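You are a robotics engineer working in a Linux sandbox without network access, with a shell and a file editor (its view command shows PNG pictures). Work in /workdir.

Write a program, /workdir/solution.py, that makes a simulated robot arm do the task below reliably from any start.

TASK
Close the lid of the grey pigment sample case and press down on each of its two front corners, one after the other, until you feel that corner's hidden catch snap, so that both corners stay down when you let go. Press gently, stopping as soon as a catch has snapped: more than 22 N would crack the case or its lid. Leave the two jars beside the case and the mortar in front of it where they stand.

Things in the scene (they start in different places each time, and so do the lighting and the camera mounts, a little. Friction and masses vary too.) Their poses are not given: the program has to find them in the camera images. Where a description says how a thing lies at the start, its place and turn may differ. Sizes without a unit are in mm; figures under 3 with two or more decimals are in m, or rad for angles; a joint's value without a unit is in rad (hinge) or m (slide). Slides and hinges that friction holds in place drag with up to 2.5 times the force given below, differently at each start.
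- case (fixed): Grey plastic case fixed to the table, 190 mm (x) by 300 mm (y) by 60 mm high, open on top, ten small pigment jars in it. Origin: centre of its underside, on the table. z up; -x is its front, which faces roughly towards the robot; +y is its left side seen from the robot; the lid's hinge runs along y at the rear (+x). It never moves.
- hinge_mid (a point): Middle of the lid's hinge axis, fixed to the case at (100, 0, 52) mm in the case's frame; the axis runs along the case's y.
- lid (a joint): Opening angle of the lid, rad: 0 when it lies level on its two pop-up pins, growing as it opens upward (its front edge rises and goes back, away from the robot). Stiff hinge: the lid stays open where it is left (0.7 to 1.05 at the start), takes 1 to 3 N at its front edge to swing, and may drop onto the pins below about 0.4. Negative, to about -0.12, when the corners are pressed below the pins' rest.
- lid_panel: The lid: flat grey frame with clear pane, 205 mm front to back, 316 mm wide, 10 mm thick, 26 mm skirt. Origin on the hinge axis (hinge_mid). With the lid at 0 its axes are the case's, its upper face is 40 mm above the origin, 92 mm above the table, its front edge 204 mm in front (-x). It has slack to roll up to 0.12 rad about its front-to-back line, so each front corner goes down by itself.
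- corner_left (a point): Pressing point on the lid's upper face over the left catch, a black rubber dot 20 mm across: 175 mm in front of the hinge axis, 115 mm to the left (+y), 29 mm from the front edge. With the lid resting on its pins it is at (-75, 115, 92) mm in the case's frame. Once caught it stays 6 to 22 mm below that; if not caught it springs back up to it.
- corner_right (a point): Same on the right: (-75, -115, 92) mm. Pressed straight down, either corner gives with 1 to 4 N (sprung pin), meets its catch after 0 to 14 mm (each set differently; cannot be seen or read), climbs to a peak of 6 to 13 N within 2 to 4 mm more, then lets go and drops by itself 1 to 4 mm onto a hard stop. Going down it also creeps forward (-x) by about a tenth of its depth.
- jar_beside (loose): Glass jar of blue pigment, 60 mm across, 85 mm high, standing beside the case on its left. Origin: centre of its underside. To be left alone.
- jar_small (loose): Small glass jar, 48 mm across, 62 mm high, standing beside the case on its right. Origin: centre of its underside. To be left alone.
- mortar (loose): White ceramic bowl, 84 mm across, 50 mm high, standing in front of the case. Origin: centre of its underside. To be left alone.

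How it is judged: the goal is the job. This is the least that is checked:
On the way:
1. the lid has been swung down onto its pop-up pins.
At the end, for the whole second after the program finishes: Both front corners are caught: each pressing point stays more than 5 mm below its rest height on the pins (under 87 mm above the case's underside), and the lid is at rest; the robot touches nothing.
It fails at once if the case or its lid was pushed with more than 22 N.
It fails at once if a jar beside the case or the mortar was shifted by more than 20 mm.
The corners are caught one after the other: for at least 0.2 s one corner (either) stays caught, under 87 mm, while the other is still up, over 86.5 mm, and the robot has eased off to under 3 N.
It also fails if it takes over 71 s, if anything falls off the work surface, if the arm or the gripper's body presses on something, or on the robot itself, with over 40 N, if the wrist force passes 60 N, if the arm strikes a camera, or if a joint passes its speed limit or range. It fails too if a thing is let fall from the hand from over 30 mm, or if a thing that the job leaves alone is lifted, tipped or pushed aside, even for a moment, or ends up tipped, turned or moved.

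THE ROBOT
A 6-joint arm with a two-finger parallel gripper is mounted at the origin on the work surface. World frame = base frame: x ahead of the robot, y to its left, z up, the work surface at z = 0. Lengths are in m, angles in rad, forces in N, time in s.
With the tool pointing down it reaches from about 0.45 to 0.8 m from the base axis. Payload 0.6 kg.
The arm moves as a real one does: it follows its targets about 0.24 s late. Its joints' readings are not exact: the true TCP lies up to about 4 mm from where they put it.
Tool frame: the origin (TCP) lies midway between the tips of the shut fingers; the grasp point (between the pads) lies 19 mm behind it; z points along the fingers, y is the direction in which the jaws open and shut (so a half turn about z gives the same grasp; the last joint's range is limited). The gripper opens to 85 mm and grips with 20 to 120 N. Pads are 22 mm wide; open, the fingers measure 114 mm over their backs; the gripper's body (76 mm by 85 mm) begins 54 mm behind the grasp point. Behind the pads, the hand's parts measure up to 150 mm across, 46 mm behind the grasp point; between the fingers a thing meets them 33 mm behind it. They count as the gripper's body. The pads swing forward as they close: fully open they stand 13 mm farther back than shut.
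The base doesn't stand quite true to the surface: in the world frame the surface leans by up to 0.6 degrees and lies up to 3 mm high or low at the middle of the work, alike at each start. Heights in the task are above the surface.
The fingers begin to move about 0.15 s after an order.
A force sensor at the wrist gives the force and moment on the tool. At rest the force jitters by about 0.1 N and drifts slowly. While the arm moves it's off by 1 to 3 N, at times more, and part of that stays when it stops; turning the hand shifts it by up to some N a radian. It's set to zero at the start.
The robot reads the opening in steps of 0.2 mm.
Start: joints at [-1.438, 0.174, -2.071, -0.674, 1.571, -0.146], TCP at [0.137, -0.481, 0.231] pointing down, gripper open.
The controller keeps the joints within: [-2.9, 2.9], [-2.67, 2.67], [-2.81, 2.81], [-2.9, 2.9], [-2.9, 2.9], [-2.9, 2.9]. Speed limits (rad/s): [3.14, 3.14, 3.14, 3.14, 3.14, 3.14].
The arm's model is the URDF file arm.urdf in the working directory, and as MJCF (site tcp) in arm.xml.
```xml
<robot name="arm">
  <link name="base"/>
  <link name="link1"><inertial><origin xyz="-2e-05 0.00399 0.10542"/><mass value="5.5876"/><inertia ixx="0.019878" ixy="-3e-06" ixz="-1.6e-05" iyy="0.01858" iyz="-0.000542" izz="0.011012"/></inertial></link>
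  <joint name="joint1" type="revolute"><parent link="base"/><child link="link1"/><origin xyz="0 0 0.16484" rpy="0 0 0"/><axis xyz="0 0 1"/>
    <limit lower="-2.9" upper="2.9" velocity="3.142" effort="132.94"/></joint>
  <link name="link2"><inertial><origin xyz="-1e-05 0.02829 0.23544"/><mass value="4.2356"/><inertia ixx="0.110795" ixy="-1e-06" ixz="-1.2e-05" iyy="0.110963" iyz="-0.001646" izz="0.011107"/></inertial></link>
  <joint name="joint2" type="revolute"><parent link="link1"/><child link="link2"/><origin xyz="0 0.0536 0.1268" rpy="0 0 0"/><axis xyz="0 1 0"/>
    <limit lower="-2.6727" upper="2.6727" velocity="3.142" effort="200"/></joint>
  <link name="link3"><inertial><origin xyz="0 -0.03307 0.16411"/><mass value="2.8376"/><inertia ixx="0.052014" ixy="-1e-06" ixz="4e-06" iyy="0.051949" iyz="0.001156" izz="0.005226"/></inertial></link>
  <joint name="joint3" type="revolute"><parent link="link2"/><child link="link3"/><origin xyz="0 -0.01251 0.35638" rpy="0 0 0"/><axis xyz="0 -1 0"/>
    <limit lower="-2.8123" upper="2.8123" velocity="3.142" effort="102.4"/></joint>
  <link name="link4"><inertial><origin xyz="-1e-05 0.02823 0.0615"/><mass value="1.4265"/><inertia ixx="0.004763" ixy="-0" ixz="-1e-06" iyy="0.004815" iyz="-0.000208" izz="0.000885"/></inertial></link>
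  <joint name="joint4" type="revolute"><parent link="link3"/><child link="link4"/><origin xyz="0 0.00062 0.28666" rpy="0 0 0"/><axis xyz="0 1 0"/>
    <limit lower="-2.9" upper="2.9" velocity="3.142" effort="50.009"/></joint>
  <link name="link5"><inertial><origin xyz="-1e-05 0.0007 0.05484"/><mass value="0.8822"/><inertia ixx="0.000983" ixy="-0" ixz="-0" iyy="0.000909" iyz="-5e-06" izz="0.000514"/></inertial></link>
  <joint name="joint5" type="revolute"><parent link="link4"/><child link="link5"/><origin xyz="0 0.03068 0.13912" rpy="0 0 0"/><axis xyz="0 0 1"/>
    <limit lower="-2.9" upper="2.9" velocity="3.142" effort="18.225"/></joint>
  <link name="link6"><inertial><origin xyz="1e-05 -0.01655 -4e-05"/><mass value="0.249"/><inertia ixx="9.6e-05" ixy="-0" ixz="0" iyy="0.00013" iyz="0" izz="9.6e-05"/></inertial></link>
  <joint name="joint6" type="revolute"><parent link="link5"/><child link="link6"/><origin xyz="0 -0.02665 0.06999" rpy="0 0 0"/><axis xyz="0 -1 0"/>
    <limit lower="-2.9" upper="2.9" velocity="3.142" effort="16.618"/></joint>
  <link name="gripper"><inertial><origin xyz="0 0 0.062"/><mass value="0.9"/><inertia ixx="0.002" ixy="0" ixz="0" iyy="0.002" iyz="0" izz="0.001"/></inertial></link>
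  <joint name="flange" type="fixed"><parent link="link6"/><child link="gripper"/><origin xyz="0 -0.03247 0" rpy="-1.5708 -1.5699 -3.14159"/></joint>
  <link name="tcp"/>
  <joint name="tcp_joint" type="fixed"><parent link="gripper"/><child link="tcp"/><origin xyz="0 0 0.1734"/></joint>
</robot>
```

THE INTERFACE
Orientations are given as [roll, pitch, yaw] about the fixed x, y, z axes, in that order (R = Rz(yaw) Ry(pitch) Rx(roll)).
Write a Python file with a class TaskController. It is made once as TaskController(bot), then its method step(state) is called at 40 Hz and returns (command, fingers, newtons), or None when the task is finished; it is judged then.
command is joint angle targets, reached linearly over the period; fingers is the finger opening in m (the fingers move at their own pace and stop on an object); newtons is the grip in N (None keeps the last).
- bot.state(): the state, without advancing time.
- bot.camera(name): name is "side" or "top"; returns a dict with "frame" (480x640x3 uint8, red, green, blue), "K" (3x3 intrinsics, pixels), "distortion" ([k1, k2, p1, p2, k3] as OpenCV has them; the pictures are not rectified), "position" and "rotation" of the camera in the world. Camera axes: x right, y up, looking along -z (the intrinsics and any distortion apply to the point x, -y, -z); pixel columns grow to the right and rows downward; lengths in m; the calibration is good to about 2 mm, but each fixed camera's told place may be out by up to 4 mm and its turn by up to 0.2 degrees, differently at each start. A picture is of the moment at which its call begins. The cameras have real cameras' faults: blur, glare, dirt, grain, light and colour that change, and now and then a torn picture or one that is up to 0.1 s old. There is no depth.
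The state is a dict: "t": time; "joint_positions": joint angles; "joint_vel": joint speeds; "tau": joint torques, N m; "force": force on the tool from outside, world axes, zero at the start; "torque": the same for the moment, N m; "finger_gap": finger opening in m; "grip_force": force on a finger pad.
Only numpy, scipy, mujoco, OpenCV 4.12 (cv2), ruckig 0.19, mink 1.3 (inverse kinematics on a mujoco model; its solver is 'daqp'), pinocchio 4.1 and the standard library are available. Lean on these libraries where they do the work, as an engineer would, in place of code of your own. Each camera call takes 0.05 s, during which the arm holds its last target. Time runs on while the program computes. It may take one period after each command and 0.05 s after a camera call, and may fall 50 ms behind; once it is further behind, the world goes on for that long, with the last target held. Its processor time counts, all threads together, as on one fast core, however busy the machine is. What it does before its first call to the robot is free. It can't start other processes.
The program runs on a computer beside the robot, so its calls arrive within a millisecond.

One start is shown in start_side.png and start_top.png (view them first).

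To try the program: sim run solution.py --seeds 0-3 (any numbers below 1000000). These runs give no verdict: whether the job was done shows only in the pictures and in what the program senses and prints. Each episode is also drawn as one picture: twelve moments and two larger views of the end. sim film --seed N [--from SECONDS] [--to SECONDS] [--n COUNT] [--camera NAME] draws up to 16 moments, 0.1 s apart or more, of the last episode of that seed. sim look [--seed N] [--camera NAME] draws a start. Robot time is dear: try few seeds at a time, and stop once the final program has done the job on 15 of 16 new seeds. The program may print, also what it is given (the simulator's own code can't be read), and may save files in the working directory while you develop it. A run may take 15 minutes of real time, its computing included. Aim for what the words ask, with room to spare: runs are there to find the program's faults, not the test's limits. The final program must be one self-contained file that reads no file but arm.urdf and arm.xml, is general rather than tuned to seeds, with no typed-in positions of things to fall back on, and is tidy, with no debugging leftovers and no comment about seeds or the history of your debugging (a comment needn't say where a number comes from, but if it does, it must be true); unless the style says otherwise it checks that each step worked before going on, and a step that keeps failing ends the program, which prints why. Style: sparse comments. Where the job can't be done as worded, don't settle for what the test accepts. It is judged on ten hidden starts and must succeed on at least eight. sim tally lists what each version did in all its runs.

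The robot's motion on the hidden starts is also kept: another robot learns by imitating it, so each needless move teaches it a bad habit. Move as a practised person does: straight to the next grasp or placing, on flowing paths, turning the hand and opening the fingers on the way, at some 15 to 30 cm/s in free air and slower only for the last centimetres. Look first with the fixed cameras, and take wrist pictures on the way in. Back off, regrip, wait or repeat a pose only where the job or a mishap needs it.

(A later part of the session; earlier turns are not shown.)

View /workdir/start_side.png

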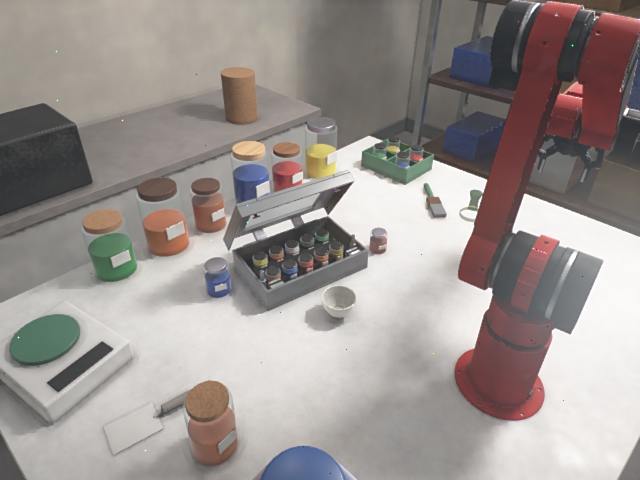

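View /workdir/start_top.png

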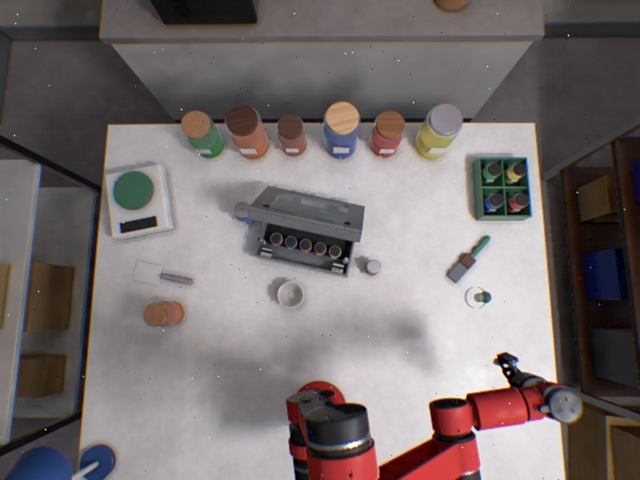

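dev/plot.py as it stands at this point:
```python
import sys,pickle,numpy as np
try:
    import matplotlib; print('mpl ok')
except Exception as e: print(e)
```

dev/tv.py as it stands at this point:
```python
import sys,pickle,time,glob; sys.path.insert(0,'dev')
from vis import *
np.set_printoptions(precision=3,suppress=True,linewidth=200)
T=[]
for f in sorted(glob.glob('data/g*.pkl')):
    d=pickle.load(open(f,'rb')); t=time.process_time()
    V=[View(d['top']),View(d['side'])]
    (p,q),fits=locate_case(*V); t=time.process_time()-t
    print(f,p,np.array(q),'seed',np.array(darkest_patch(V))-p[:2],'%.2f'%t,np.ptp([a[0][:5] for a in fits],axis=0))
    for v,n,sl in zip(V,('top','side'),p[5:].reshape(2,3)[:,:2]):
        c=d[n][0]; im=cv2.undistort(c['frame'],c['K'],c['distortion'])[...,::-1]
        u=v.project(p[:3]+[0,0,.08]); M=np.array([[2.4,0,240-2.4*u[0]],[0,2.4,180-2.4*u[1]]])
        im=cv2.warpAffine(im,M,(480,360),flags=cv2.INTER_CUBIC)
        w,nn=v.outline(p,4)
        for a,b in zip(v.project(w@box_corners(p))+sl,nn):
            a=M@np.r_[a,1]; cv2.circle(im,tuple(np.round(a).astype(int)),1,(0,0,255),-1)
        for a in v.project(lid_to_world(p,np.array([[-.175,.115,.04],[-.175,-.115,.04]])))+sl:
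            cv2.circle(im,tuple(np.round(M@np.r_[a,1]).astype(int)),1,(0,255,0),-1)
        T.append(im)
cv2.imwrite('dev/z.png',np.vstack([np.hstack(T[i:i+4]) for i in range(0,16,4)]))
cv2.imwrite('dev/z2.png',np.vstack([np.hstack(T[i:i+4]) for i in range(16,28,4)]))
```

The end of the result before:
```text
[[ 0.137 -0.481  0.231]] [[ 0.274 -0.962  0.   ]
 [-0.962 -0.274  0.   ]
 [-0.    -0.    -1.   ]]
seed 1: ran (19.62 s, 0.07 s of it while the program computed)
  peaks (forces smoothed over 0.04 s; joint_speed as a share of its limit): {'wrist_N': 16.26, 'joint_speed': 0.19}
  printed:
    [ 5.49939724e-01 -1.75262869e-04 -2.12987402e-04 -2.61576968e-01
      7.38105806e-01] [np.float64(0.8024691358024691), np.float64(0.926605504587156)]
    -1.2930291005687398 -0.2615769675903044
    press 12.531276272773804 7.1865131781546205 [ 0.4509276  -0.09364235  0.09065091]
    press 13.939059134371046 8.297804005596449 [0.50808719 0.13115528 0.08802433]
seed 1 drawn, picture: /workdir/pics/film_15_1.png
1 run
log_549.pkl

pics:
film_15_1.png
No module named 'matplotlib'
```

```bash
cd /workdir; cat > dev/plot.py <<'E'
import sys,pickle,numpy as np,cv2
def panel(t,ys,labels,W=1800,H=330,lim=None):
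    im=np.full((H,W,3),255,np.uint8); lo,hi=lim or (min(map(np.min,ys)),max(map(np.max,ys)))
    X=lambda a:(50+(a-t[0])/(t[-1]-t[0])*(W-60)); Y=lambda a:H-15-(a-lo)/(hi-lo)*(H-30)
    st=10**np.floor(np.log10((hi-lo)/3)); st*=2 if (hi-lo)/st>14 else 1
    for g in np.arange(np.ceil(lo/st)*st,hi,st):
        cv2.line(im,(50,int(Y(g))),(W,int(Y(g))),(220,)*3); cv2.putText(im,'%g'%round(g,3),(2,int(Y(g))+4),0,.4,0)
    for g in np.arange(np.ceil(t[0]),t[-1]):
        cv2.line(im,(int(X(g)),0),(int(X(g)),H),(220,)*3); cv2.putText(im,'%g'%g,(int(X(g)),H-2),0,.4,0)
    for k,(y,c) in enumerate(zip(ys,[(0,0,220),(0,150,0),(220,0,0),(0,0,0)])):
        cv2.polylines(im,[np.c_[X(t),Y(y)].astype(np.int32)],False,c,1,cv2.LINE_AA); cv2.putText(im,labels[k],(60+120*k,14),0,.5,c)
    return im
if __name__=='__main__':
    L,pose=pickle.load(open(sys.argv[1],'rb'))
    t,tag,g,p,f=[np.array([l[i] for l in L]) for i in range(5)]
    cv2.imwrite('dev/p.png',np.vstack([panel(t,f.T,['fx','fy','fz'],H=450),panel(t,[g[:,2]*1e3,p[:,2]*1e3],['zc','z'],lim=(70,115)),panel(t,(g-p).T*1e3,'xyz',lim=(-6,6))]))
    if len(sys.argv)>2:
        for i in range(len(t)):
            if any(float(a)<t[i]<float(b) for a,b in zip(sys.argv[2::2],sys.argv[3::2])): print('%.3f %s %.2f %.2f'%(t[i],tag[i],g[i,2]*1e3,p[i,2]*1e3),f[i].round(2))
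E
python dev/plot.py log_549.pkl
```

View /workdir/dev/p.png

View /workdir/pics/film_15_1.png

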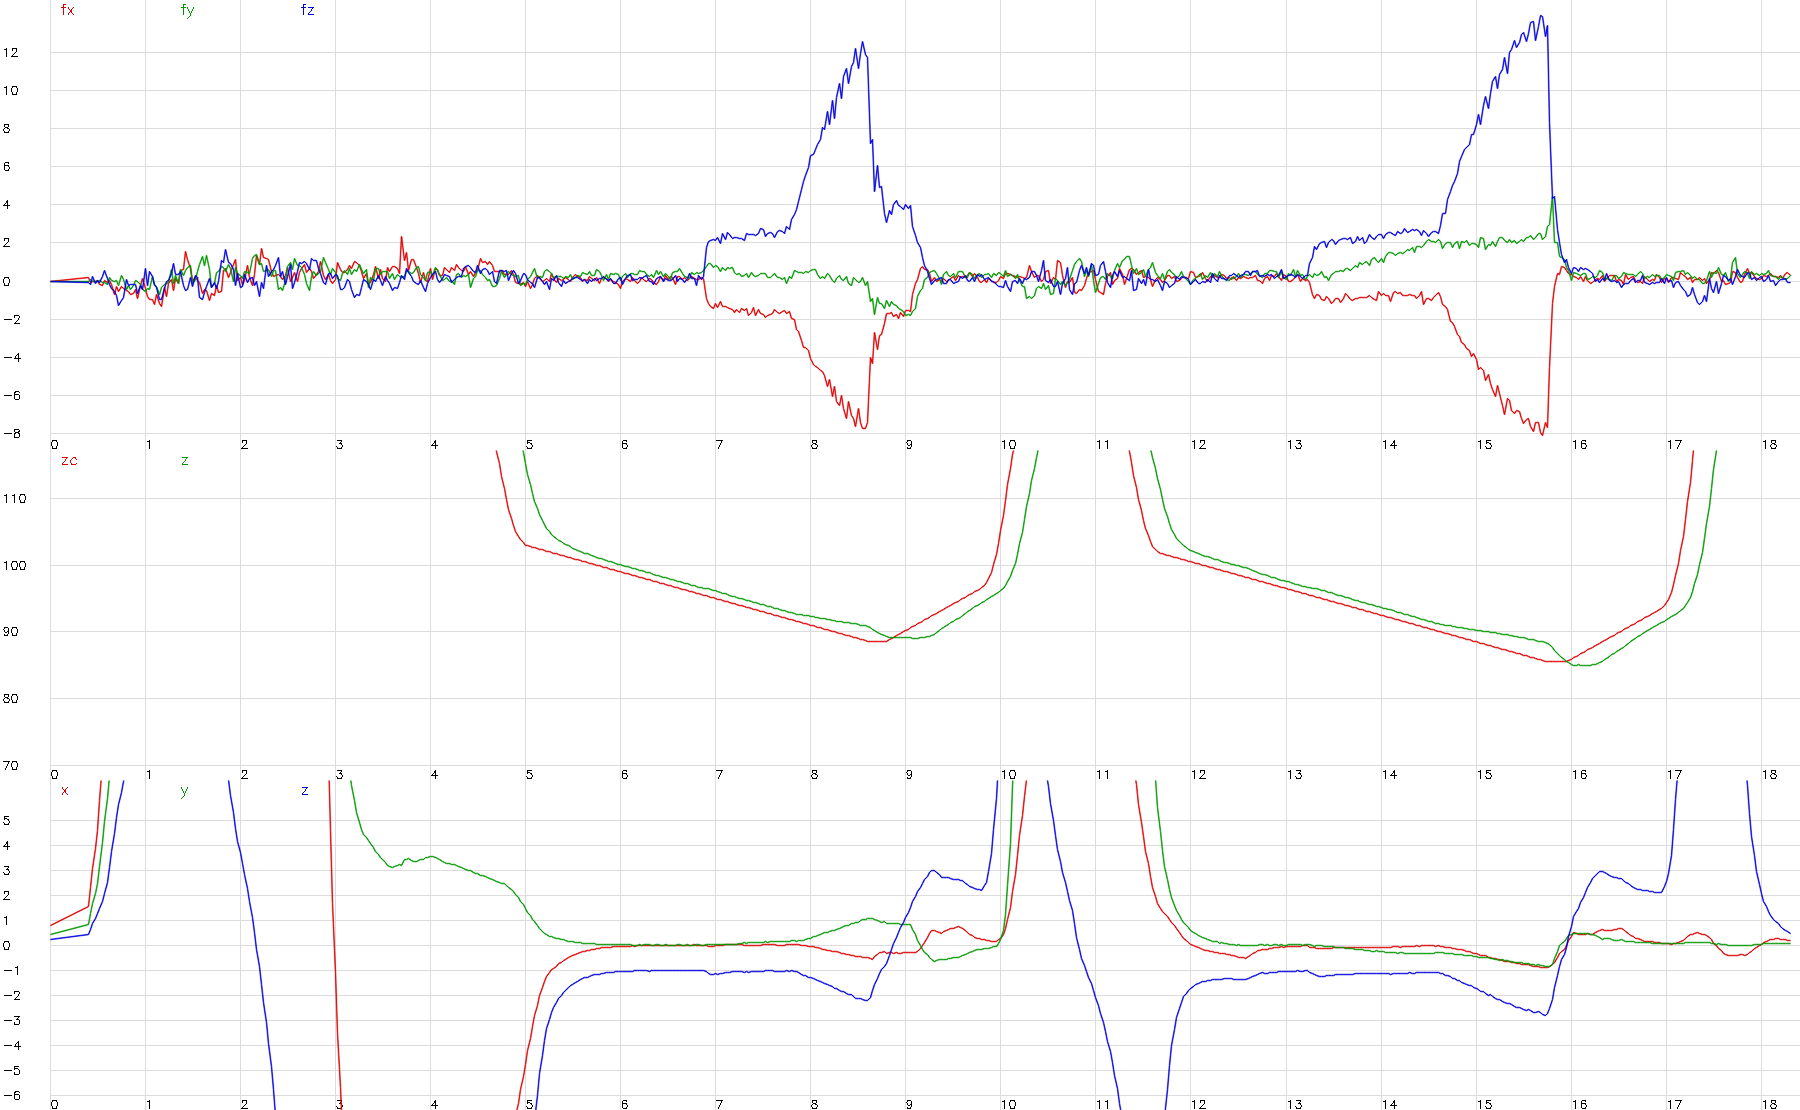

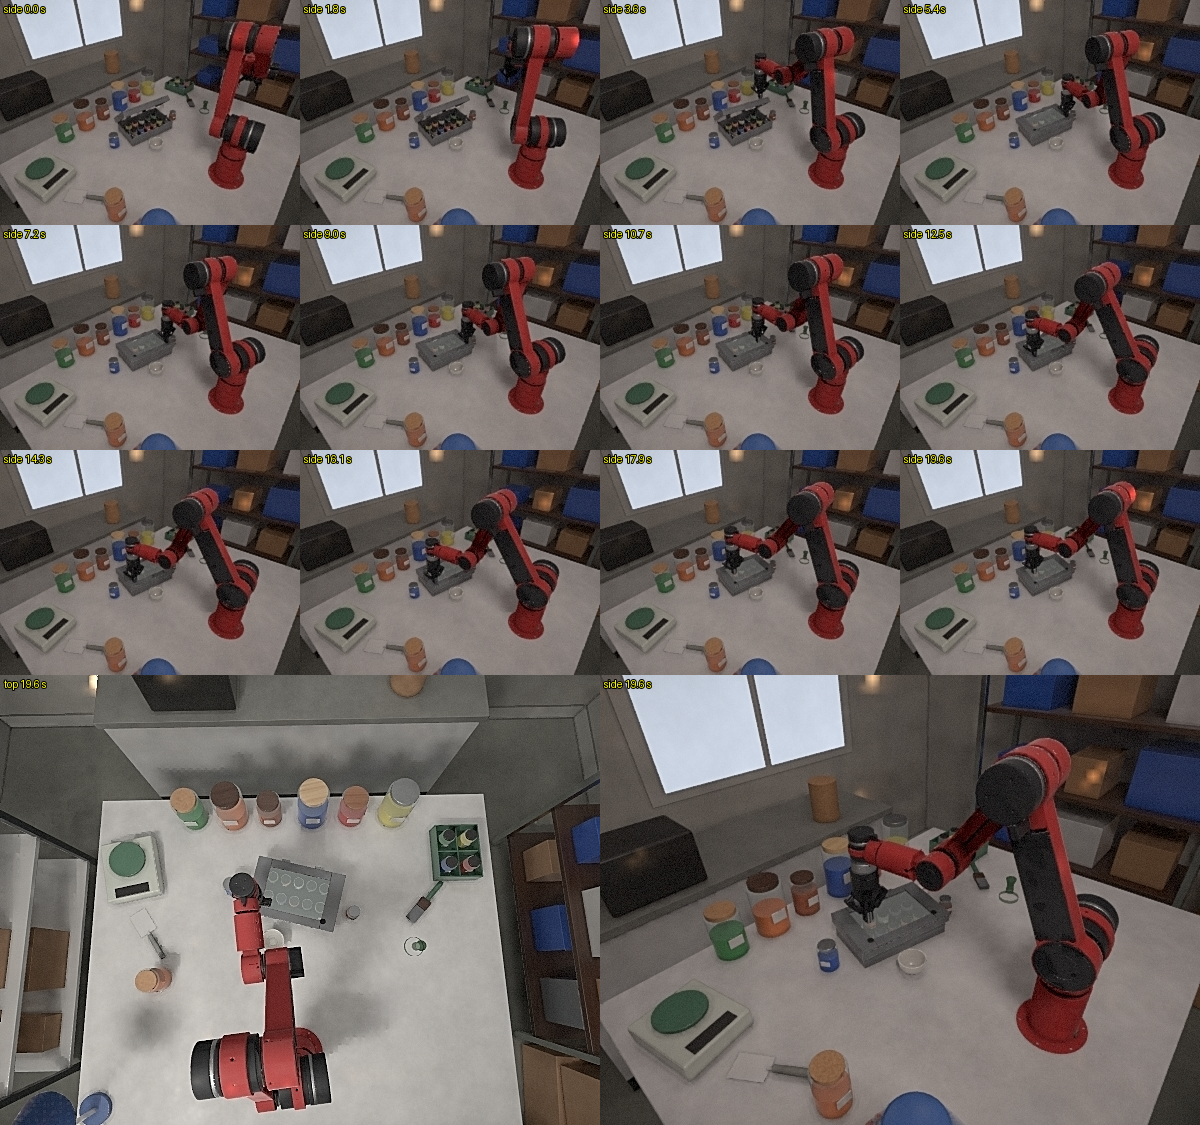

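```bash
cd /workdir; python dev/plot.py log_549.pkl 8.45 9.4 15.6 16.3; python - <<'E'
import pickle,numpy as np
from scipy.optimize import least_squares
from scipy import signal
L,pose=pickle.load(open('log_549.pkl','rb'))
t=np.array([l[0] for l in L])[1:];q=np.array([l[6] for l in L])[1:];c=np.array([l[7] for l in L])[1:]
tt=np.arange(t[0],t[-1],.005)
def sim(p,j):
    u=np.interp(tt-p[0],t+.025,c[:,j])-c[0,j]
    for tau in p[1:]:
        a=np.exp(-.005/tau); u=signal.lfilter([1-a],[1,-a],u)
    return np.interp(t,tt,u)+c[0,j]
r=least_squares(lambda p:np.concatenate([sim(p,j)-q[:,j] for j in range(4)]),[.08,.1,.03],bounds=(1e-3,1));print(r.x,r.fun.std())
print([round(l[8],4) for l in L[::8]][:16])
E
```

```text
8.475 p1 89.07 91.20 [-7.63  0.08 12.18]
8.500 p1 88.97 91.09 [-6.68 -0.1  11.13]
8.525 p1 88.87 90.99 [-7.42 -0.02 11.9 ]
8.550 p1 88.77 90.95 [-7.73  0.18 12.53]
8.575 p1 88.67 90.90 [-7.7  -0.25 11.88]
8.600 p1 88.57 90.77 [-7.41 -0.03 11.71]
8.625 p1 88.57 90.65 [-4.02 -1.07  7.19]
8.650 p1 88.57 90.37 [-4.32 -0.9   7.42]
8.675 p1 88.57 90.13 [-2.68 -1.77  4.68]
8.700 p1 88.57 89.90 [-3.56 -0.86  6.07]
8.725 p1 88.57 89.72 [-2.83 -1.16  4.92]
8.750 p1 88.57 89.56 [-2.82 -1.18  4.95]
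8.775 p1 88.57 89.41 [-2.23 -1.42  3.55]
8.800 p1 88.57 89.30 [-1.7  -1.03  3.06]
8.825 p1 88.77 89.19 [-1.69 -1.36  3.68]
8.850 p1 88.97 89.16 [-1.66 -1.09  3.49]
8.875 p1 89.17 89.12 [-1.88 -1.24  4.02]
8.900 p1 89.37 89.08 [-1.75 -1.27  4.22]
8.925 p1 89.57 89.08 [-1.94 -1.44  3.96]
8.950 p1 89.77 89.08 [-1.63 -1.49  3.89]
8.975 p1 89.97 89.05 [-1.84 -1.57  3.72]
9.000 p1 90.17 89.06 [-1.56 -1.79  3.99]
9.025 p1 90.37 89.08 [-1.54 -1.75  3.8 ]
9.050 p1 90.57 89.06 [-1.59 -1.83  3.95]
9.075 p1 90.77 89.02 [-0.71 -1.58  2.83]
9.100 p1 90.97 89.01 [-0.14 -1.46  2.4 ]
9.125 p1 91.17 89.03 [ 0.07 -0.79  2.  ]
9.150 p1 91.37 89.06 [ 0.67 -0.5   1.74]
9.175 p1 91.57 89.11 [ 0.78 -0.37  1.21]
9.200 p1 91.77 89.17 [0.61 0.06 0.82]
9.225 p1 91.97 89.21 [0.6  0.19 0.48]
9.250 p1 92.17 89.28 [0.42 0.47 0.14]
9.275 p1 92.37 89.37 [-0.03  0.53 -0.16]
9.300 p1 92.57 89.60 [0.18 0.54 0.02]
9.325 p1 92.77 89.87 [-0.04  0.38  0.11]
9.350 p1 92.97 90.17 [0.09 0.12 0.12]
9.375 p1 93.17 90.46 [-0.   -0.18  0.18]
15.625 p2 85.99 88.69 [-7.4   2.26 12.63]
15.650 p2 85.89 88.56 [-7.4   2.47 13.34]
15.675 p2 85.79 88.49 [-7.92  2.48 13.94]
15.700 p2 85.69 88.47 [-8.07  2.15 13.86]
15.725 p2 85.59 88.39 [-7.43  2.31 12.83]
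15.750 p2 85.49 88.23 [-7.66  2.86 13.38]
15.775 p2 85.49 88.02 [-4.53  2.96  8.3 ]
15.800 p2 85.49 87.67 [-1.18  4.4   4.31]
15.825 p2 85.49 87.18 [-0.31  2.02  4.44]
15.850 p2 85.49 86.72 [0.39 2.02 2.69]
15.875 p2 85.49 86.36 [0.35 1.31 2.02]
15.900 p2 85.49 86.07 [0.75 1.24 1.41]
15.925 p2 85.49 85.87 [0.69 1.15 0.98]
15.950 p2 85.49 85.59 [0.55 0.7  1.13]
15.975 p2 85.69 85.35 [0.38 0.56 0.72]
16.000 p2 85.89 85.13 [0.35 0.05 0.39]
16.025 p2 86.09 84.96 [0.23 0.42 0.7 ]
16.050 p2 86.29 84.96 [0.19 0.39 0.65]
16.075 p2 86.49 85.01 [0.09 0.35 0.5 ]
16.100 p2 86.69 85.00 [0.22 0.29 0.69]
16.125 p2 86.89 84.99 [-0.02  0.38  0.63]
16.150 p2 87.09 84.99 [0.26 0.4  0.66]
16.175 p2 87.29 84.98 [0.05 0.09 0.61]
16.200 p2 87.49 85.00 [-0.13  0.15  0.52]
16.225 p2 87.69 85.02 [-0.06  0.22  0.42]
16.250 p2 87.89 85.09 [ 0.08  0.18 -0.03]
16.275 p2 88.09 85.22 [0.12 0.29 0.06]
[0.06549203 0.08519569 0.08518083] 0.001102091056044391
[0.0854, 0.0799, 0.0517, 0.0203, 0.0, 0.0, 0.0, 0.0, 0.0, 0.0, 0.0, 0.0, 0.0, 0.0, 0.0, 0.0]
```

```bash
cd /workdir; cat > solution.py <<'E'
"""Close the pigment case's lid and press its two front corners until their catches snap."""
import itertools
from collections import deque

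import cv2
import mink
import mujoco
import numpy as np
import ruckig
from scipy.interpolate import BPoly
from scipy.spatial.transform import Rotation

cv2.setNumThreads(1)

DT = 0.025
UP = np.array([0.0, 0.0, 1.0])

# A pose of the case is (x, y, z, yaw, lid angle). LID_BOX and DOTS are in the lid's frame.
HINGE = np.array([0.100, 0.0, 0.052])
CASE_BOX = np.array(list(itertools.product((-0.095, 0.095), (-0.150, 0.150), (0.0, 0.060))))
LID_BOX = np.array(list(itertools.product((-0.204, 0.001), (-0.158, 0.158), (0.004, 0.040))))
DOTS = {"right": np.array([-0.175, -0.115, 0.040]), "left": np.array([-0.175, 0.115, 0.040])}

HALF_PAD = 0.011
GRIP = 40.0
FREE_SPEED, SWING_SPEED, TOUCH_SPEED, CATCH_SPEED = 0.28, 0.10, 0.011, 0.0035
STANDOFF = 0.010  # height above a resting corner from which the finger feels its way
DEEPEST = 0.030
CREEP = 0.2  # forward travel of the finger per unit of depth
GIVE = 0.0004  # sideways speed per newton of drag on the fingertip
BUMP_FORCE, PRESS_LIMIT, LEAST_PEAK, SPRING_FORCE = 14.0, 16.5, 4.5, 0.7
TRIES = 3


class Failure(Exception):
    pass


def rot(axes, angles):
    return Rotation.from_euler(axes, angles).as_matrix()


def case_to_world(pose, points):
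    return points @ rot("z", pose[3]).T + pose[:3]


def lid_to_world(pose, points, angle):
    return case_to_world(pose, points @ rot("y", angle).T + HINGE)


def box_corners(pose):
    return np.vstack([case_to_world(pose, CASE_BOX), lid_to_world(pose, LID_BOX, pose[4])])


def sample(image, pixels):
    return cv2.remap(image, pixels.astype(np.float32), None, cv2.INTER_LINEAR)


def brightening(gradient, pixels, normals):
    g = sample(gradient, pixels)
    return g[..., 0] * normals[:, 0] + g[..., 1] * normals[:, 1]


class View:
    """The rectified median of a few pictures from one camera, with its relative brightness gradients."""

    def __init__(self, shots):
        self.K, self.position = shots[0]["K"], shots[0]["position"]
        self.axes = rot("xyz", shots[0]["rotation"]) * [1, -1, -1]
        grey = np.median([cv2.cvtColor(s["frame"], cv2.COLOR_RGB2GRAY) for s in shots], axis=0).astype(np.uint8)
        grey = cv2.undistort(cv2.medianBlur(grey, 3), self.K, shots[0]["distortion"])
        self.light = grey.astype(np.float32) + 20
        self.coarse, self.fine = self.gradient(2.0), self.gradient(0.8)

    def gradient(self, sigma):
        smooth, level = cv2.GaussianBlur(self.light, None, sigma), cv2.blur(self.light, (11, 11))
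        return cv2.merge([cv2.Sobel(smooth, -1, *d, scale=sigma / 8) / level for d in ((1, 0), (0, 1))])

    def project(self, points):
        rays = (points - self.position) @ self.axes @ self.K.T
        return rays[..., :2] / rays[..., 2:]

    def outline(self, corners, spacing):
        """Points on the silhouette of case and lid, as weights of the box corners, and their outward normals."""
        pixels = self.project(corners).astype(np.float32)
        hulls = [cv2.convexHull(pixels[k:k + 8], returnPoints=False)[:, 0] + k for k in (0, 8)]
        weights, normals = [], []
        for hull, other in (hulls, hulls[::-1]):
            cover = pixels[other]
            for i, j in zip(hull, np.roll(hull, -1)):
                edge = pixels[j] - pixels[i]
                length = np.hypot(*edge)
                count = int(length / spacing)
                for s in (np.arange(count) + 0.5) / max(count, 1):
                    if cv2.pointPolygonTest(cover, (pixels[i] + s * edge).tolist(), True) < -2:
                        weights.append(np.zeros(16))
                        weights[-1][[i, j]] = 1 - s, s
                        normals.append([edge[1] / length, -edge[0] / length])
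        return np.array(weights), np.array(normals)


def darkest_patch(views):
    """Middle of the case-sized patch of table in front of the robot that is darkest against its surroundings."""
    xs, ys = np.arange(0.24, 0.92, 0.01), np.arange(-0.52, 0.53, 0.01)
    grid = np.stack(np.meshgrid(xs, ys, [0.06], indexing="ij"), -1)[:, :, 0]
    light = sum(np.log(sample(view.light, view.project(grid)) + 1) for view in views)
    contrast = (cv2.blur(light, (43, 33)) - cv2.blur(light, (29, 19)))[12:-12, 15:-15]
    i, j = np.unravel_index(contrast.argmax(), contrast.shape)
    return xs[i + 12], ys[j + 15]


def rank_poses(views, poses, reach, step):
    """Slide each pose over the table to where its outline best meets the edges; best pose first."""
    steps = np.arange(-reach, reach + step / 2, step)
    shifts = np.array(list(itertools.product(steps, steps, [0.0])))
    ranked = []
    for pose in np.array(poses):
        corners, score = box_corners(pose), 0
        for view in views:
            weights, normals = view.outline(corners, 10)
            pixels = view.project(weights @ corners + shifts[:, None])
            score = score + np.tanh(brightening(view.coarse, pixels, normals) / 0.1).mean(1)
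        pose[:3] += shifts[score.argmax()]
        ranked.append((score.max(), pose))
    return [pose for _, pose in sorted(ranked, key=lambda r: -r[0])]


def refine_pose(views, pose):
    """Fit the outline to the edges; returns the pose and the share of the outline that fits in each view."""
    # Each view also gets an image shift (error in the camera's told pose) and a swell (blur, glare), in pixels.
    state = np.r_[pose, np.zeros(3 * len(views))]
    prior = np.r_[0, 0, 1 / 0.002, 0, 0, np.tile([1.0, 1.0, 2.0], len(views))]
    for reach in (5, 4, 3, 2, 2):
        offsets = np.arange(-reach, reach + 0.1, 0.25)
        corners = box_corners(state)
        nudged = np.array([box_corners(state[:5] + step) for step in 1e-5 * np.eye(5)])
        rows, misses, shares = [np.diag(prior)], [-prior * state], []
        for k, view in enumerate(views):
            own = slice(5 + 3 * k, 8 + 3 * k)
            weights, normals = view.outline(corners, 4)
            pixels = view.project(weights @ corners)
            jacobian = np.zeros((len(pixels), len(state)))
            jacobian[:, :5] = ((view.project(weights @ nudged) - pixels) * normals).sum(2).T / 1e-5
            jacobian[:, own] = np.c_[normals, np.ones(len(normals))]
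            along = offsets[:, None] + jacobian[:, own] @ state[own]
            rise = brightening(view.fine, pixels + along[..., None] * normals, normals)
            miss = offsets[rise.argmax(0)]
            found = (rise.max(0) > 0.015) & (np.abs(miss) < reach)
            trust = 0.8 * found / np.hypot(1, 3 * miss / reach)
            rows.append(jacobian * trust[:, None])
            misses.append(miss * trust)
            shares.append(np.mean(found & (np.abs(miss) <= 1)))
        state = state + np.linalg.lstsq(np.vstack(rows), np.concatenate(misses), rcond=None)[0]
    return state[:5], shares


def locate_case(views):
    x, y = darkest_patch(views)
    turns = itertools.product(np.arange(-0.56, 0.57, 0.08), (0.72, 0.87, 1.02))
    rough = rank_poses(views, [(x, y, 0.0, yaw, angle) for yaw, angle in turns], 0.048, 0.008)[0]
    rough = refine_pose(views, rough)[0]
    poses = rank_poses(views, [(*rough[:4], angle) for angle in np.arange(0.0, 1.2, 0.04)], 0.008, 0.004)
    return max((refine_pose(views, pose) for pose in poses[:3]), key=lambda fit: sum(fit[1]))


def seen_lid_angle(view, pose):
    return rank_poses([view], [(*pose[:4], angle) for angle in np.arange(0.0, 1.2, 0.06)], 0.004, 0.004)[0][4]


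def bezier(*controls):
    return BPoly(np.array(controls)[:, None], [0, 1])(np.linspace(0, 1, 300))


def closing_paths(pose, start):
    """A curve over the lid's front edge to just behind it, and the arc that swings the lid down by its right dot."""
    rearward = HALF_PAD * rot("z", pose[3])[:, 0]
    touch = DOTS["right"] - [HALF_PAD, 0, 0]  # the fingertip's front edge is what meets the sloping lid
    angles = np.linspace(pose[4] + 0.1, STANDOFF / -touch[0], 100)
    arc = np.array([lid_to_world(pose, touch, angle) + rearward for angle in angles])
    behind = (arc[0] - arc[1]) / np.linalg.norm(arc[0] - arc[1])
    crest = arc[0] + 0.02 * behind + 0.11 * UP
    halfway = (start + crest) / 2
    halfway[:2] *= np.hypot(*start[:2]) / min(np.hypot(*halfway[:2]), np.hypot(*start[:2]))
    halfway[2] = max(halfway[2], crest[2] - 0.02)
    return bezier(start, halfway, crest, arc[0] + 0.035 * behind, arc[0]), arc


class TaskController:
    def __init__(self, bot):
        self.bot = bot
        model = mujoco.MjModel.from_xml_path("arm.xml")
        self.commanded, self.measured = mink.Configuration(model), mink.Configuration(model)
        self.task = mink.FrameTask("tcp", "site", position_cost=1.0, orientation_cost=1.0)
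        self.limits = [mink.ConfigurationLimit(model)]
        self.forces = deque(maxlen=2)
        self.commanded.update(bot.state()["joint_positions"])
        hand = self.commanded.get_transform_frame_to_world("tcp", "site")
        self.goal, self.yaw = hand.translation(), hand.rotation().compute_yaw_radians()
        self.script = self.run()

    def step(self, state):
        self.measured.update(state["joint_positions"])
        self.tip = self.measured.get_transform_frame_to_world("tcp", "site").translation()
        self.forces.append(np.array(state["force"]))
        self.force = np.mean(self.forces, axis=0)
        try:
            next(self.script)
        except StopIteration:
            return None
        except Failure as failure:
            print(f"Stopped: {failure}")
            return None
        return self.commanded.q, 0.0, GRIP

    def run(self):
        pose = yield from self.close_lid()
        yield from self.latch(pose, "right")
        target = lid_to_world(pose, DOTS["left"], 0.0) + STANDOFF * UP
        crest = target[2] + 0.04
        hop = bezier(self.goal, (*self.goal[:2], crest), (*target[:2], crest), target)
        if not (yield from self.follow(hop, FREE_SPEED, TOUCH_SPEED, TOUCH_SPEED)):
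            yield from self.lift()
            raise Failure("the hand met something on its way to the left corner")
        yield from self.latch(pose, "left")
        yield from self.lift()
        print("Both corners are caught.")

    def aim(self, position):
        self.goal = position
        pointing_down = mink.SO3.from_rpy_radians(np.pi, 0.0, self.yaw)
        self.task.set_target(mink.SE3.from_rotation_and_translation(pointing_down, position))
        for _ in range(2):
            velocity = mink.solve_ik(self.commanded, [self.task], DT, "daqp", damping=1e-5, limits=self.limits)
            self.commanded.integrate_inplace(velocity, DT)

    def follow(self, path, speed, first_speed=0.0, last_speed=0.0, turn=0.0, guarded=True):
        """Run along a polyline, turning the hand on the way; returns False if a bump cut it short."""
        distances = np.r_[0, np.cumsum(np.linalg.norm(np.diff(path, axis=0), axis=1))]
        request, timing = ruckig.InputParameter(1), ruckig.Trajectory(1)
        request.current_position, request.target_position = [0.0], [distances[-1]]
        request.current_velocity, request.target_velocity = [first_speed], [last_speed]
        request.max_velocity, request.max_acceleration, request.max_jerk = [speed], [0.6], [4.0]
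        ruckig.Ruckig(1).calculate(request, timing)
        first_yaw = self.yaw
        for part in np.linspace(0, 1, int(timing.duration / DT) + 2)[1:]:
            if guarded and np.linalg.norm(self.force) > BUMP_FORCE:
                return False
            distance = timing.at_time(part * timing.duration)[0][0]
            self.yaw = first_yaw + turn * part ** 2 * (3 - 2 * part)
            self.aim(np.array([np.interp(distance, distances, axis) for axis in path.T]))
            yield
        return True

    def lift(self):
        path = np.array([self.goal, self.goal + 0.05 * UP])
        yield from self.follow(path, FREE_SPEED, TOUCH_SPEED, guarded=False)

    def view(self, camera, count):
        return View([self.bot.camera(camera) for _ in range(count)])

    def find_case(self):
        for _ in range(TRIES):
            pose, shares = locate_case([self.view("top", 3), self.view("side", 3)])
            if sum(shares) > 1.05:
                print(f"Case at ({pose[0]:.3f}, {pose[1]:.3f}), yaw {pose[3]:.2f}, lid open {pose[4]:.2f} rad.")
                return pose
        raise Failure("the case was not found in the pictures")

    def close_lid(self):
        for _ in range(TRIES):
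            pose = self.find_case()
            approach, arc = closing_paths(pose, self.goal)
            if (yield from self.follow(approach, FREE_SPEED, 0.0, SWING_SPEED, turn=pose[3] - self.yaw)):
                if (yield from self.follow(arc, SWING_SPEED, SWING_SPEED, TOUCH_SPEED)):
                    if any(seen_lid_angle(self.view("side", count), pose) < 0.25 for count in (1, 3)):
                        return pose
            print("The lid did not go down; backing off to look again.")
            path = np.vstack([approach, arc])
            reached = np.linalg.norm(path - self.tip, axis=1).argmin()
            yield from self.follow(np.vstack([self.goal, path[reached::-1]]), FREE_SPEED / 2, guarded=False)
        raise Failure("the lid would not close")

    def latch(self, pose, side):
        rest = lid_to_world(pose, DOTS[side], 0.0)[2]
        for _ in range(TRIES):
            snapped, peak, zero = yield from self.press(pose, rest)
            pushed_back = yield from self.ease_off(rest, zero)
            if peak > LEAST_PEAK and not pushed_back:
                sign = "snapped" if snapped else "stayed down, though no snap was felt,"
                print(f"The {side} corner {sign} at {peak:.1f} N.")
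                return
            print(f"The {side} corner did not catch.")
        yield from self.lift()
        raise Failure(f"the {side} corner would not catch")

    def press(self, pose, rest):
        """Press down, slower as the force grows, until the force falls away from its peak."""
        direction = -UP - CREEP * rot("z", pose[3])[:, 0]
        above, zero, peak = deque([self.force], maxlen=6), self.force, 0.0
        while self.goal[2] > rest - DEEPEST and np.linalg.norm(self.force) < PRESS_LIMIT:
            if self.tip[2] > rest + 0.8 * STANDOFF:
                above.append(self.force)
                zero = np.median(above, axis=0)
            load = self.force - zero
            if self.tip[2] <= rest + 0.8 * STANDOFF:
                peak = max(peak, load[2])
                if peak > LEAST_PEAK and load[2] < 0.82 * peak - 0.8:
                    return True, peak, zero[2]
            speed = np.interp(load[2], [2.0, 5.5], [TOUCH_SPEED, CATCH_SPEED])
            creep = direction if load[2] > 1.0 else -UP
            self.aim(self.goal + DT * (speed * creep + GIVE * load * [1, 1, 0]))
            yield
        return False, peak, zero[2]

    def ease_off(self, rest, zero):
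        """Rise off the corner; returns whether it followed the finger up."""
        bottom, readings = self.tip[2], deque(maxlen=4)
        while self.tip[2] < bottom + 0.0035:
            self.aim(self.goal + DT * TOUCH_SPEED * UP)
            yield
            bottom = min(bottom, self.tip[2])
            readings.append(self.force[2])
        push = np.mean(readings)
        if push - zero < SPRING_FORCE:
            return False
        # Either the pin is pushing or the sensor has drifted: a reading clear of the lid tells which.
        while self.tip[2] < rest + STANDOFF:
            self.aim(self.goal + DT * TOUCH_SPEED * UP)
            yield
            readings.append(self.force[2])
        return push - np.mean(readings) > SPRING_FORCE
E
cat > dev/logger.py <<'E'

import pickle
_Base=TaskController
class TaskController(_Base):
    def __init__(s,bot):
        super().__init__(bot); s.log=[]; s.pics=[]
    def view(s,c,n):
        shots=[s.bot.camera(c) for _ in range(n)]; s.pics.append((c,shots)); return View(shots)
    def find_case(s):
        s.pose=super().find_case(); return s.pose
    def step(s,st):
        r=super().step(st)
        g=s.script; tag=''
        while g is not None and hasattr(g,'gi_code'): tag=g.gi_code.co_name; g=g.gi_yieldfrom
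        s.log.append((st['t'],tag,s.goal.copy(),s.tip.copy(),st['force'],st['torque'],st['joint_positions'],s.commanded.q))
        if r is None:
            s.pics.append(('side',[s.bot.camera('side') for _ in range(3)]))
            n='%d_%d'%(s.pose[0]*1000,s.pose[1]*1000); print('log',n)
            pickle.dump((s.log,s.pose),open('/workdir/data/log_%s.pkl'%n,'wb')); pickle.dump(s.pics,open('/workdir/data/pics_%s.pkl'%n,'wb'))
        return r
E
cat > dev/offline.py <<'E'
import sys,pickle,time,glob; sys.path.insert(0,'.')
from solution import *
from scipy import signal
np.set_printoptions(precision=3,suppress=True,linewidth=200)
rng=np.random.default_rng(0)
for f in sorted(glob.glob('data/g*.pkl')):
    d=pickle.load(open(f,'rb')); t=time.process_time()
    p,q=locate_case([View(d['top']),View(d['side'])]); t=time.process_time()-t
    E=[];Q=[]
    for k in range(6):
        V=[]
        for n in('top','side'):
            dp=rng.uniform(-.002,.002,3); dr=rng.uniform(-.002,.002,3); g=rng.uniform(.5,1.1); b=rng.uniform(.3,1.3); h=rng.uniform(0,50)
            V.append(View([dict(c,position=c['position']+dp,rotation=c['rotation']+dr,frame=np.clip(cv2.GaussianBlur(c['frame'],None,b)*g+h+rng.normal(0,7,c['frame'].shape),0,255).astype(np.uint8)) for c in d[n]]))
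        a,b=locate_case(V); E.append(np.abs(a-p)); Q.append(sum(b))
    print(f,p,np.array(q),'%.2fs'%t,np.max(E,0),'%.2f'%min(Q),'seen %.2f'%seen_lid_angle(View(d['side'][:1]),p))
# empty-table score
p2=p+[-.2,-.35,0,0,0]; print('wrong place',refine_pose([View(d['top']),View(d['side'])],p2)[1], refine_pose([View(d['top']),View(d['side'])],p+[.03,.05,0,.3,0])[1])
class B:
    def state(s): return {'joint_positions':np.array([-1.438, 0.174, -2.071, -0.674, 1.571, -0.146])}
res=[]
for x,y,yaw,a in itertools.product((.44,.63),(-.25,0,.26),(-.32,.32),(.7,1.05)):
    c=TaskController(B()); c.force=np.zeros(3); pose=np.array([x,y,0,yaw,a]); A,arc=closing_paths(pose,c.goal); G=[];Qs=[];err=0
    for _ in itertools.chain(c.follow(A,FREE_SPEED,0,SWING_SPEED,turn=yaw-c.yaw),[0]):
        G.append(c.goal);Qs.append(c.commanded.q); err=max(err,np.linalg.norm(c.commanded.get_transform_frame_to_world('tcp','site').translation()-c.goal))
    n=len(G)
    for _ in c.follow(arc,SWING_SPEED,SWING_SPEED,TOUCH_SPEED): G.append(c.goal);Qs.append(c.commanded.q)
    G=np.array(G); H=G-G[0]; al=np.exp(-DT/.085)
    for _ in range(2): H=signal.lfilter([1-al],[1,-al],H,axis=0)
    H=(H+G[0])[:n+2]
    fin=np.array([[sx*w,sy*v,z] for sx in(-1,0,1) for sy in (-1,1) for w,v,z in((.011,.008,0),(.014,.02,.03),(.02,.06,.06),(.04,.075,.073))])
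    L=(((H[:,None]-pose[:3])@rot('z',yaw)+fin)-HINGE)@rot('y',a)
    dist=np.linalg.norm(np.maximum(0,np.maximum(LID_BOX[0]-L,L-LID_BOX[-1])),axis=2).min(1)
    front=L[...,2].min(1)<.045
    print(pose,'clear %.0f over-edge %.0f mm'%(dist.min()*1e3,dist[front].min()*1e3 if front.any() else -1),'zmax %.3f rmin %.3f T %.1f ikerr %.4f q3 %.2f'%(G[:,2].max(),np.hypot(*G[:n,:2].T).min(),n*DT,err,np.min(Qs,0)[2]))
E
OMP_NUM_THREADS=1 python dev/offline.py
```

```text
data/g000.pkl [ 0.483  0.147 -0.001  0.191  0.941] [0.782 0.961] 0.31s [0.001 0.002 0.001 0.001 0.002] 1.60 seen 0.90
data/g001.pkl [ 0.549  0.    -0.    -0.259  0.737] [0.741 0.917] 0.42s [0.002 0.002 0.001 0.004 0.005] 1.64 seen 0.72
data/g002.pkl [0.484 0.008 0.    0.047 0.937] [0.768 0.897] 0.31s [0.003 0.002 0.001 0.002 0.002] 1.54 seen 0.96
data/g003.pkl [ 0.568  0.129 -0.001 -0.002  0.974] [0.699 0.672] 0.32s [0.002 0.004 0.    0.004 0.004] 1.32 seen 0.96
data/g004.pkl [ 0.508  0.126 -0.    -0.132  0.881] [0.706 0.967] 0.41s [0.002 0.002 0.001 0.004 0.171] 1.29 seen 0.90
data/g005.pkl [ 0.608  0.028 -0.    -0.035  0.868] [0.713 0.73 ] 0.29s [0.002 0.002 0.001 0.005 0.013] 1.33 seen 0.72
data/g006.pkl [0.456 0.235 0.    0.169 0.758] [0.872 0.791] 0.31s [0.002 0.002 0.001 0.003 0.003] 1.59 seen 0.78
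data/g007.pkl [ 0.514  0.023  0.    -0.079  0.858] [0.916 0.966] 0.30s [0.003 0.002 0.    0.003 0.003] 1.83 seen 0.84
data/g008.pkl [ 0.59   0.105 -0.    -0.163  0.712] [0.597 0.902] 0.30s [0.002 0.002 0.001 0.004 0.003] 1.46 seen 0.72
data/g009.pkl [ 0.582  0.095 -0.002  0.041  0.782] [0.819 0.904] 0.30s [0.003 0.002 0.001 0.002 0.003] 1.47 seen 0.78
data/g010.pkl [ 0.472  0.144 -0.    -0.189  0.99 ] [0.564 0.854] 0.29s [0.005 0.002 0.001 0.003 0.031] 1.09 seen 1.02
data/g011.pkl [ 0.489 -0.16   0.     0.132  0.977] [0.976 0.734] 0.29s [0.003 0.003 0.001 0.004 0.001] 1.52 seen 0.96
data/g012.pkl [ 0.559 -0.16  -0.001 -0.212  1.012] [0.6   0.752] 0.32s [0.003 0.002 0.001 0.005 0.004] 1.30 seen 0.84
data/g013.pkl [ 0.518  0.04  -0.    -0.277  0.981] [0.852 0.852] 0.28s [0.002 0.003 0.001 0.001 0.003] 1.61 seen 0.72
wrong place [np.float64(0.023255813953488372), np.float64(0.07272727272727272)] [np.float64(0.10843373493975904), np.float64(0.1694915254237288)]
[ 0.44 -0.25  0.   -0.32  0.7 ] clear 27 over-edge 108 mm zmax 0.295 rmin 0.498 T 1.8 ikerr 0.0000 q3 -2.32
[ 0.44 -0.25  0.   -0.32  1.05] clear 25 over-edge 59 mm zmax 0.310 rmin 0.500 T 2.0 ikerr 0.0000 q3 -2.32
[ 0.44 -0.25  0.    0.32  0.7 ] clear 26 over-edge 104 mm zmax 0.295 rmin 0.499 T 2.1 ikerr 0.0000 q3 -2.07
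[ 0.44 -0.25  0.    0.32  1.05] clear 24 over-edge 54 mm zmax 0.310 rmin 0.499 T 2.3 ikerr 0.0000 q3 -2.07
[ 0.44  0.    0.   -0.32  0.7 ] clear 28 over-edge 259 mm zmax 0.295 rmin 0.428 T 2.4 ikerr 0.0000 q3 -2.77
[ 0.44  0.    0.   -0.32  1.05] clear 26 over-edge 152 mm zmax 0.310 rmin 0.466 T 2.4 ikerr 0.0000 q3 -2.77
[0.44 0.   0.   0.32 0.7 ] clear 26 over-edge 116 mm zmax 0.295 rmin 0.461 T 2.6 ikerr 0.0000 q3 -2.49
[0.44 0.   0.   0.32 1.05] clear 24 over-edge 52 mm zmax 0.310 rmin 0.465 T 2.7 ikerr 0.0000 q3 -2.49
[ 0.44  0.26  0.   -0.32  0.7 ] clear 28 over-edge 551 mm zmax 0.295 rmin 0.398 T 3.2 ikerr 0.0000 q3 -2.66
[ 0.44  0.26  0.   -0.32  1.05] clear 27 over-edge 403 mm zmax 0.310 rmin 0.420 T 3.2 ikerr 0.0000 q3 -2.66
[0.44 0.26 0.   0.32 0.7 ] clear 27 over-edge 176 mm zmax 0.295 rmin 0.418 T 3.3 ikerr 0.0000 q3 -2.49
[0.44 0.26 0.   0.32 1.05] clear 25 over-edge 68 mm zmax 0.310 rmin 0.424 T 3.5 ikerr 0.0000 q3 -2.49
[ 0.63 -0.25  0.   -0.32  0.7 ] clear 26 over-edge 111 mm zmax 0.295 rmin 0.500 T 2.4 ikerr 0.0000 q3 -2.07
[ 0.63 -0.25  0.   -0.32  1.05] clear 24 over-edge 53 mm zmax 0.310 rmin 0.500 T 2.6 ikerr 0.0000 q3 -2.07
[ 0.63 -0.25  0.    0.32  0.7 ] clear 26 over-edge 104 mm zmax 0.295 rmin 0.500 T 2.7 ikerr 0.0000 q3 -2.07
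[ 0.63 -0.25  0.    0.32  1.05] clear 24 over-edge 45 mm zmax 0.310 rmin 0.500 T 2.9 ikerr 0.0000 q3 -2.07
[ 0.63  0.    0.   -0.32  0.7 ] clear 27 over-edge 181 mm zmax 0.295 rmin 0.473 T 2.8 ikerr 0.0000 q3 -2.12
[ 0.63  0.    0.   -0.32  1.05] clear 25 over-edge 72 mm zmax 0.310 rmin 0.480 T 2.9 ikerr 0.0000 q3 -2.12
[0.63 0.   0.   0.32 0.7 ] clear 26 over-edge 97 mm zmax 0.295 rmin 0.474 T 3.0 ikerr 0.0000 q3 -2.09
[0.63 0.   0.   0.32 1.05] clear 24 over-edge 43 mm zmax 0.310 rmin 0.478 T 3.2 ikerr 0.0000 q3 -2.08
[ 0.63  0.26  0.   -0.32  0.7 ] clear 27 over-edge 359 mm zmax 0.295 rmin 0.436 T 3.5 ikerr 0.0000 q3 -2.17
[ 0.63  0.26  0.   -0.32  1.05] clear 26 over-edge 170 mm zmax 0.310 rmin 0.443 T 3.5 ikerr 0.0000 q3 -2.15
[0.63 0.26 0.   0.32 0.7 ] clear 26 over-edge 110 mm zmax 0.295 rmin 0.438 T 3.7 ikerr 0.0000 q3 -2.17
[0.63 0.26 0.   0.32 1.05] clear 24 over-edge 43 mm zmax 0.310 rmin 0.438 T 3.8 ikerr 0.0000 q3 -2.16
```

```bash
cd /workdir; python - <<'E'
s=open('solution.py').read()
def rep(a,b):
    global s
    assert s.count(a)==1,a
    s=s.replace(a,b)
rep('''"""Points on the silhouette of case and lid, as weights of the box corners, and their outward normals."""''',
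'''"""Points on the outlines of case and lid, as weights of the box corners, and normals to the lighter side.

        The table is lighter than both, and the lid is lighter than the inside of the case.
        """''')
rep('''        for hull, other in (hulls, hulls[::-1]):
            cover = pixels[other]
''','''        for hull, other, is_lid in ((*hulls, False), (*hulls[::-1], True)):
            overlap = pixels[other]
''')
rep('''                    if cv2.pointPolygonTest(cover, (pixels[i] + s * edge).tolist(), True) < -2:
''','''                    inside = cv2.pointPolygonTest(overlap, (pixels[i] + s * edge).tolist(), True)
                    if inside < -2 or (is_lid and inside > 4):
''')
rep('''normals.append([edge[1] / length, -edge[0] / length])''','''normals.append(np.sign(inside) / length * np.array([-edge[1], edge[0]]))''')
rep('''def closing_paths(''','''def hand_attitude(pose):
    """Jaws along the hinge, pointing down, but leant back if the case is so near that the elbow would fold up."""
    nearest = min(np.hypot(*lid_to_world(pose, dot, 0.0)[:2]) for dot in DOTS.values())
    return mink.SO3.from_rpy_radians(np.pi, np.interp(nearest, [0.34, 0.41], [0.25, 0.0]), pose[3])


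def closing_paths(''')
rep("self.goal, self.yaw = hand.translation(), hand.rotation().compute_yaw_radians()","self.goal, self.attitude = hand.translation(), hand.rotation()")
rep('''        pointing_down = mink.SO3.from_rpy_radians(np.pi, 0.0, self.yaw)
''','')
rep("(pointing_down, position)","(self.attitude, position)")
rep("turn=0.0, guarded","attitude=None, guarded")
rep("        first_yaw = self.yaw\n","        first_attitude = self.attitude\n")
rep("            self.yaw = first_yaw + turn * part ** 2 * (3 - 2 * part)\n","            if attitude is not None:\n                self.attitude = first_attitude.interpolate(attitude, part ** 2 * (3 - 2 * part))\n")
rep("turn=pose[3] - self.yaw","hand_attitude(pose)")
open('solution.py','w').write(s)
s=open('dev/offline.py').read().replace("turn=yaw-c.yaw","hand_attitude(pose)").replace('range(6)','range(12)').replace("(.44,.63),(-.25,0,.26),(-.32,.32),(.7,1.05)","(.44,.63),(0,.26),(-.32,.32),(1.05,)")
open('dev/offline.py','w').write(s)
E
OMP_NUM_THREADS=1 python dev/offline.py
```

```text
data/g000.pkl [ 0.483  0.147 -0.001  0.191  0.94 ] [0.826 0.961] 0.47s [0.002 0.002 0.002 0.002 0.002] 1.66 seen 0.90
data/g001.pkl [ 0.549  0.     0.    -0.259  0.734] [0.784 0.917] 0.33s [0.003 0.004 0.001 0.002 0.003] 1.69 seen 0.72
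data/g002.pkl [0.484 0.008 0.    0.048 0.938] [0.806 0.898] 0.34s [0.001 0.002 0.001 0.003 0.003] 1.55 seen 0.96
data/g003.pkl [ 0.567  0.129 -0.001 -0.002  0.972] [0.728 0.689] 0.34s [0.004 0.002 0.001 0.004 0.006] 1.32 seen 0.96
data/g004.pkl [ 0.507  0.127  0.    -0.132  0.88 ] [0.764 0.958] 0.34s [0.002 0.002 0.001 0.003 0.007] 1.65 seen 0.90
data/g005.pkl [ 0.608  0.028 -0.    -0.038  0.875] [0.77  0.703] 0.32s [0.003 0.003 0.    0.003 0.004] 1.38 seen 0.72
data/g006.pkl [0.456 0.235 0.    0.168 0.756] [0.89  0.823] 0.36s [0.004 0.003 0.001 0.007 0.007] 1.49 seen 0.78
data/g007.pkl [ 0.513  0.024  0.001 -0.076  0.852] [0.923 0.948] 0.33s [0.003 0.003 0.001 0.003 0.002] 1.83 seen 0.84
data/g008.pkl [ 0.59   0.105 -0.    -0.163  0.711] [0.557 0.893] 0.33s [0.004 0.003 0.001 0.002 0.004] 1.36 seen 0.72
data/g009.pkl [ 0.582  0.095 -0.002  0.041  0.782] [0.846 0.905] 0.34s [0.002 0.003 0.001 0.001 0.003] 1.60 seen 0.78
data/g010.pkl [ 0.472  0.144  0.    -0.191  0.987] [0.657 0.854] 0.38s [0.007 0.003 0.001 0.006 0.023] 1.04 seen 1.02
data/g011.pkl [ 0.489 -0.16   0.001  0.134  0.974] [0.981 0.725] 0.34s [0.003 0.005 0.001 0.002 0.003] 1.58 seen 0.96
data/g012.pkl [ 0.559 -0.16  -0.001 -0.211  1.012] [0.613 0.752] 0.32s [0.003 0.003 0.001 0.003 0.008] 1.28 seen 0.84
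data/g013.pkl [ 0.518  0.04  -0.    -0.277  0.982] [0.882 0.852] 0.34s [0.003 0.003 0.001 0.002 0.003] 1.63 seen 0.72
wrong place [np.float64(0.0), np.float64(0.06306306306306306)] [np.float64(0.15384615384615385), np.float64(0.1452991452991453)]
[ 0.44  0.    0.   -0.32  1.05] clear 26 over-edge 152 mm zmax 0.310 rmin 0.466 T 2.4 ikerr 0.0000 q3 -2.52
[0.44 0.   0.   0.32 1.05] clear 24 over-edge 52 mm zmax 0.310 rmin 0.465 T 2.7 ikerr 0.0000 q3 -2.29
[ 0.44  0.26  0.   -0.32  1.05] clear 27 over-edge 403 mm zmax 0.310 rmin 0.420 T 3.2 ikerr 0.0000 q3 -2.57
[0.44 0.26 0.   0.32 1.05] clear 25 over-edge 68 mm zmax 0.310 rmin 0.424 T 3.5 ikerr 0.0000 q3 -2.49
[ 0.63  0.    0.   -0.32  1.05] clear 25 over-edge 72 mm zmax 0.310 rmin 0.480 T 2.9 ikerr 0.0000 q3 -2.12
[0.63 0.   0.   0.32 1.05] clear 24 over-edge 43 mm zmax 0.310 rmin 0.478 T 3.2 ikerr 0.0000 q3 -2.08
[ 0.63  0.26  0.   -0.32  1.05] clear 26 over-edge 170 mm zmax 0.310 rmin 0.443 T 3.5 ikerr 0.0000 q3 -2.14
[0.63 0.26 0.   0.32 1.05] clear 24 over-edge 43 mm zmax 0.310 rmin 0.438 T 3.8 ikerr 0.0000 q3 -2.16
```

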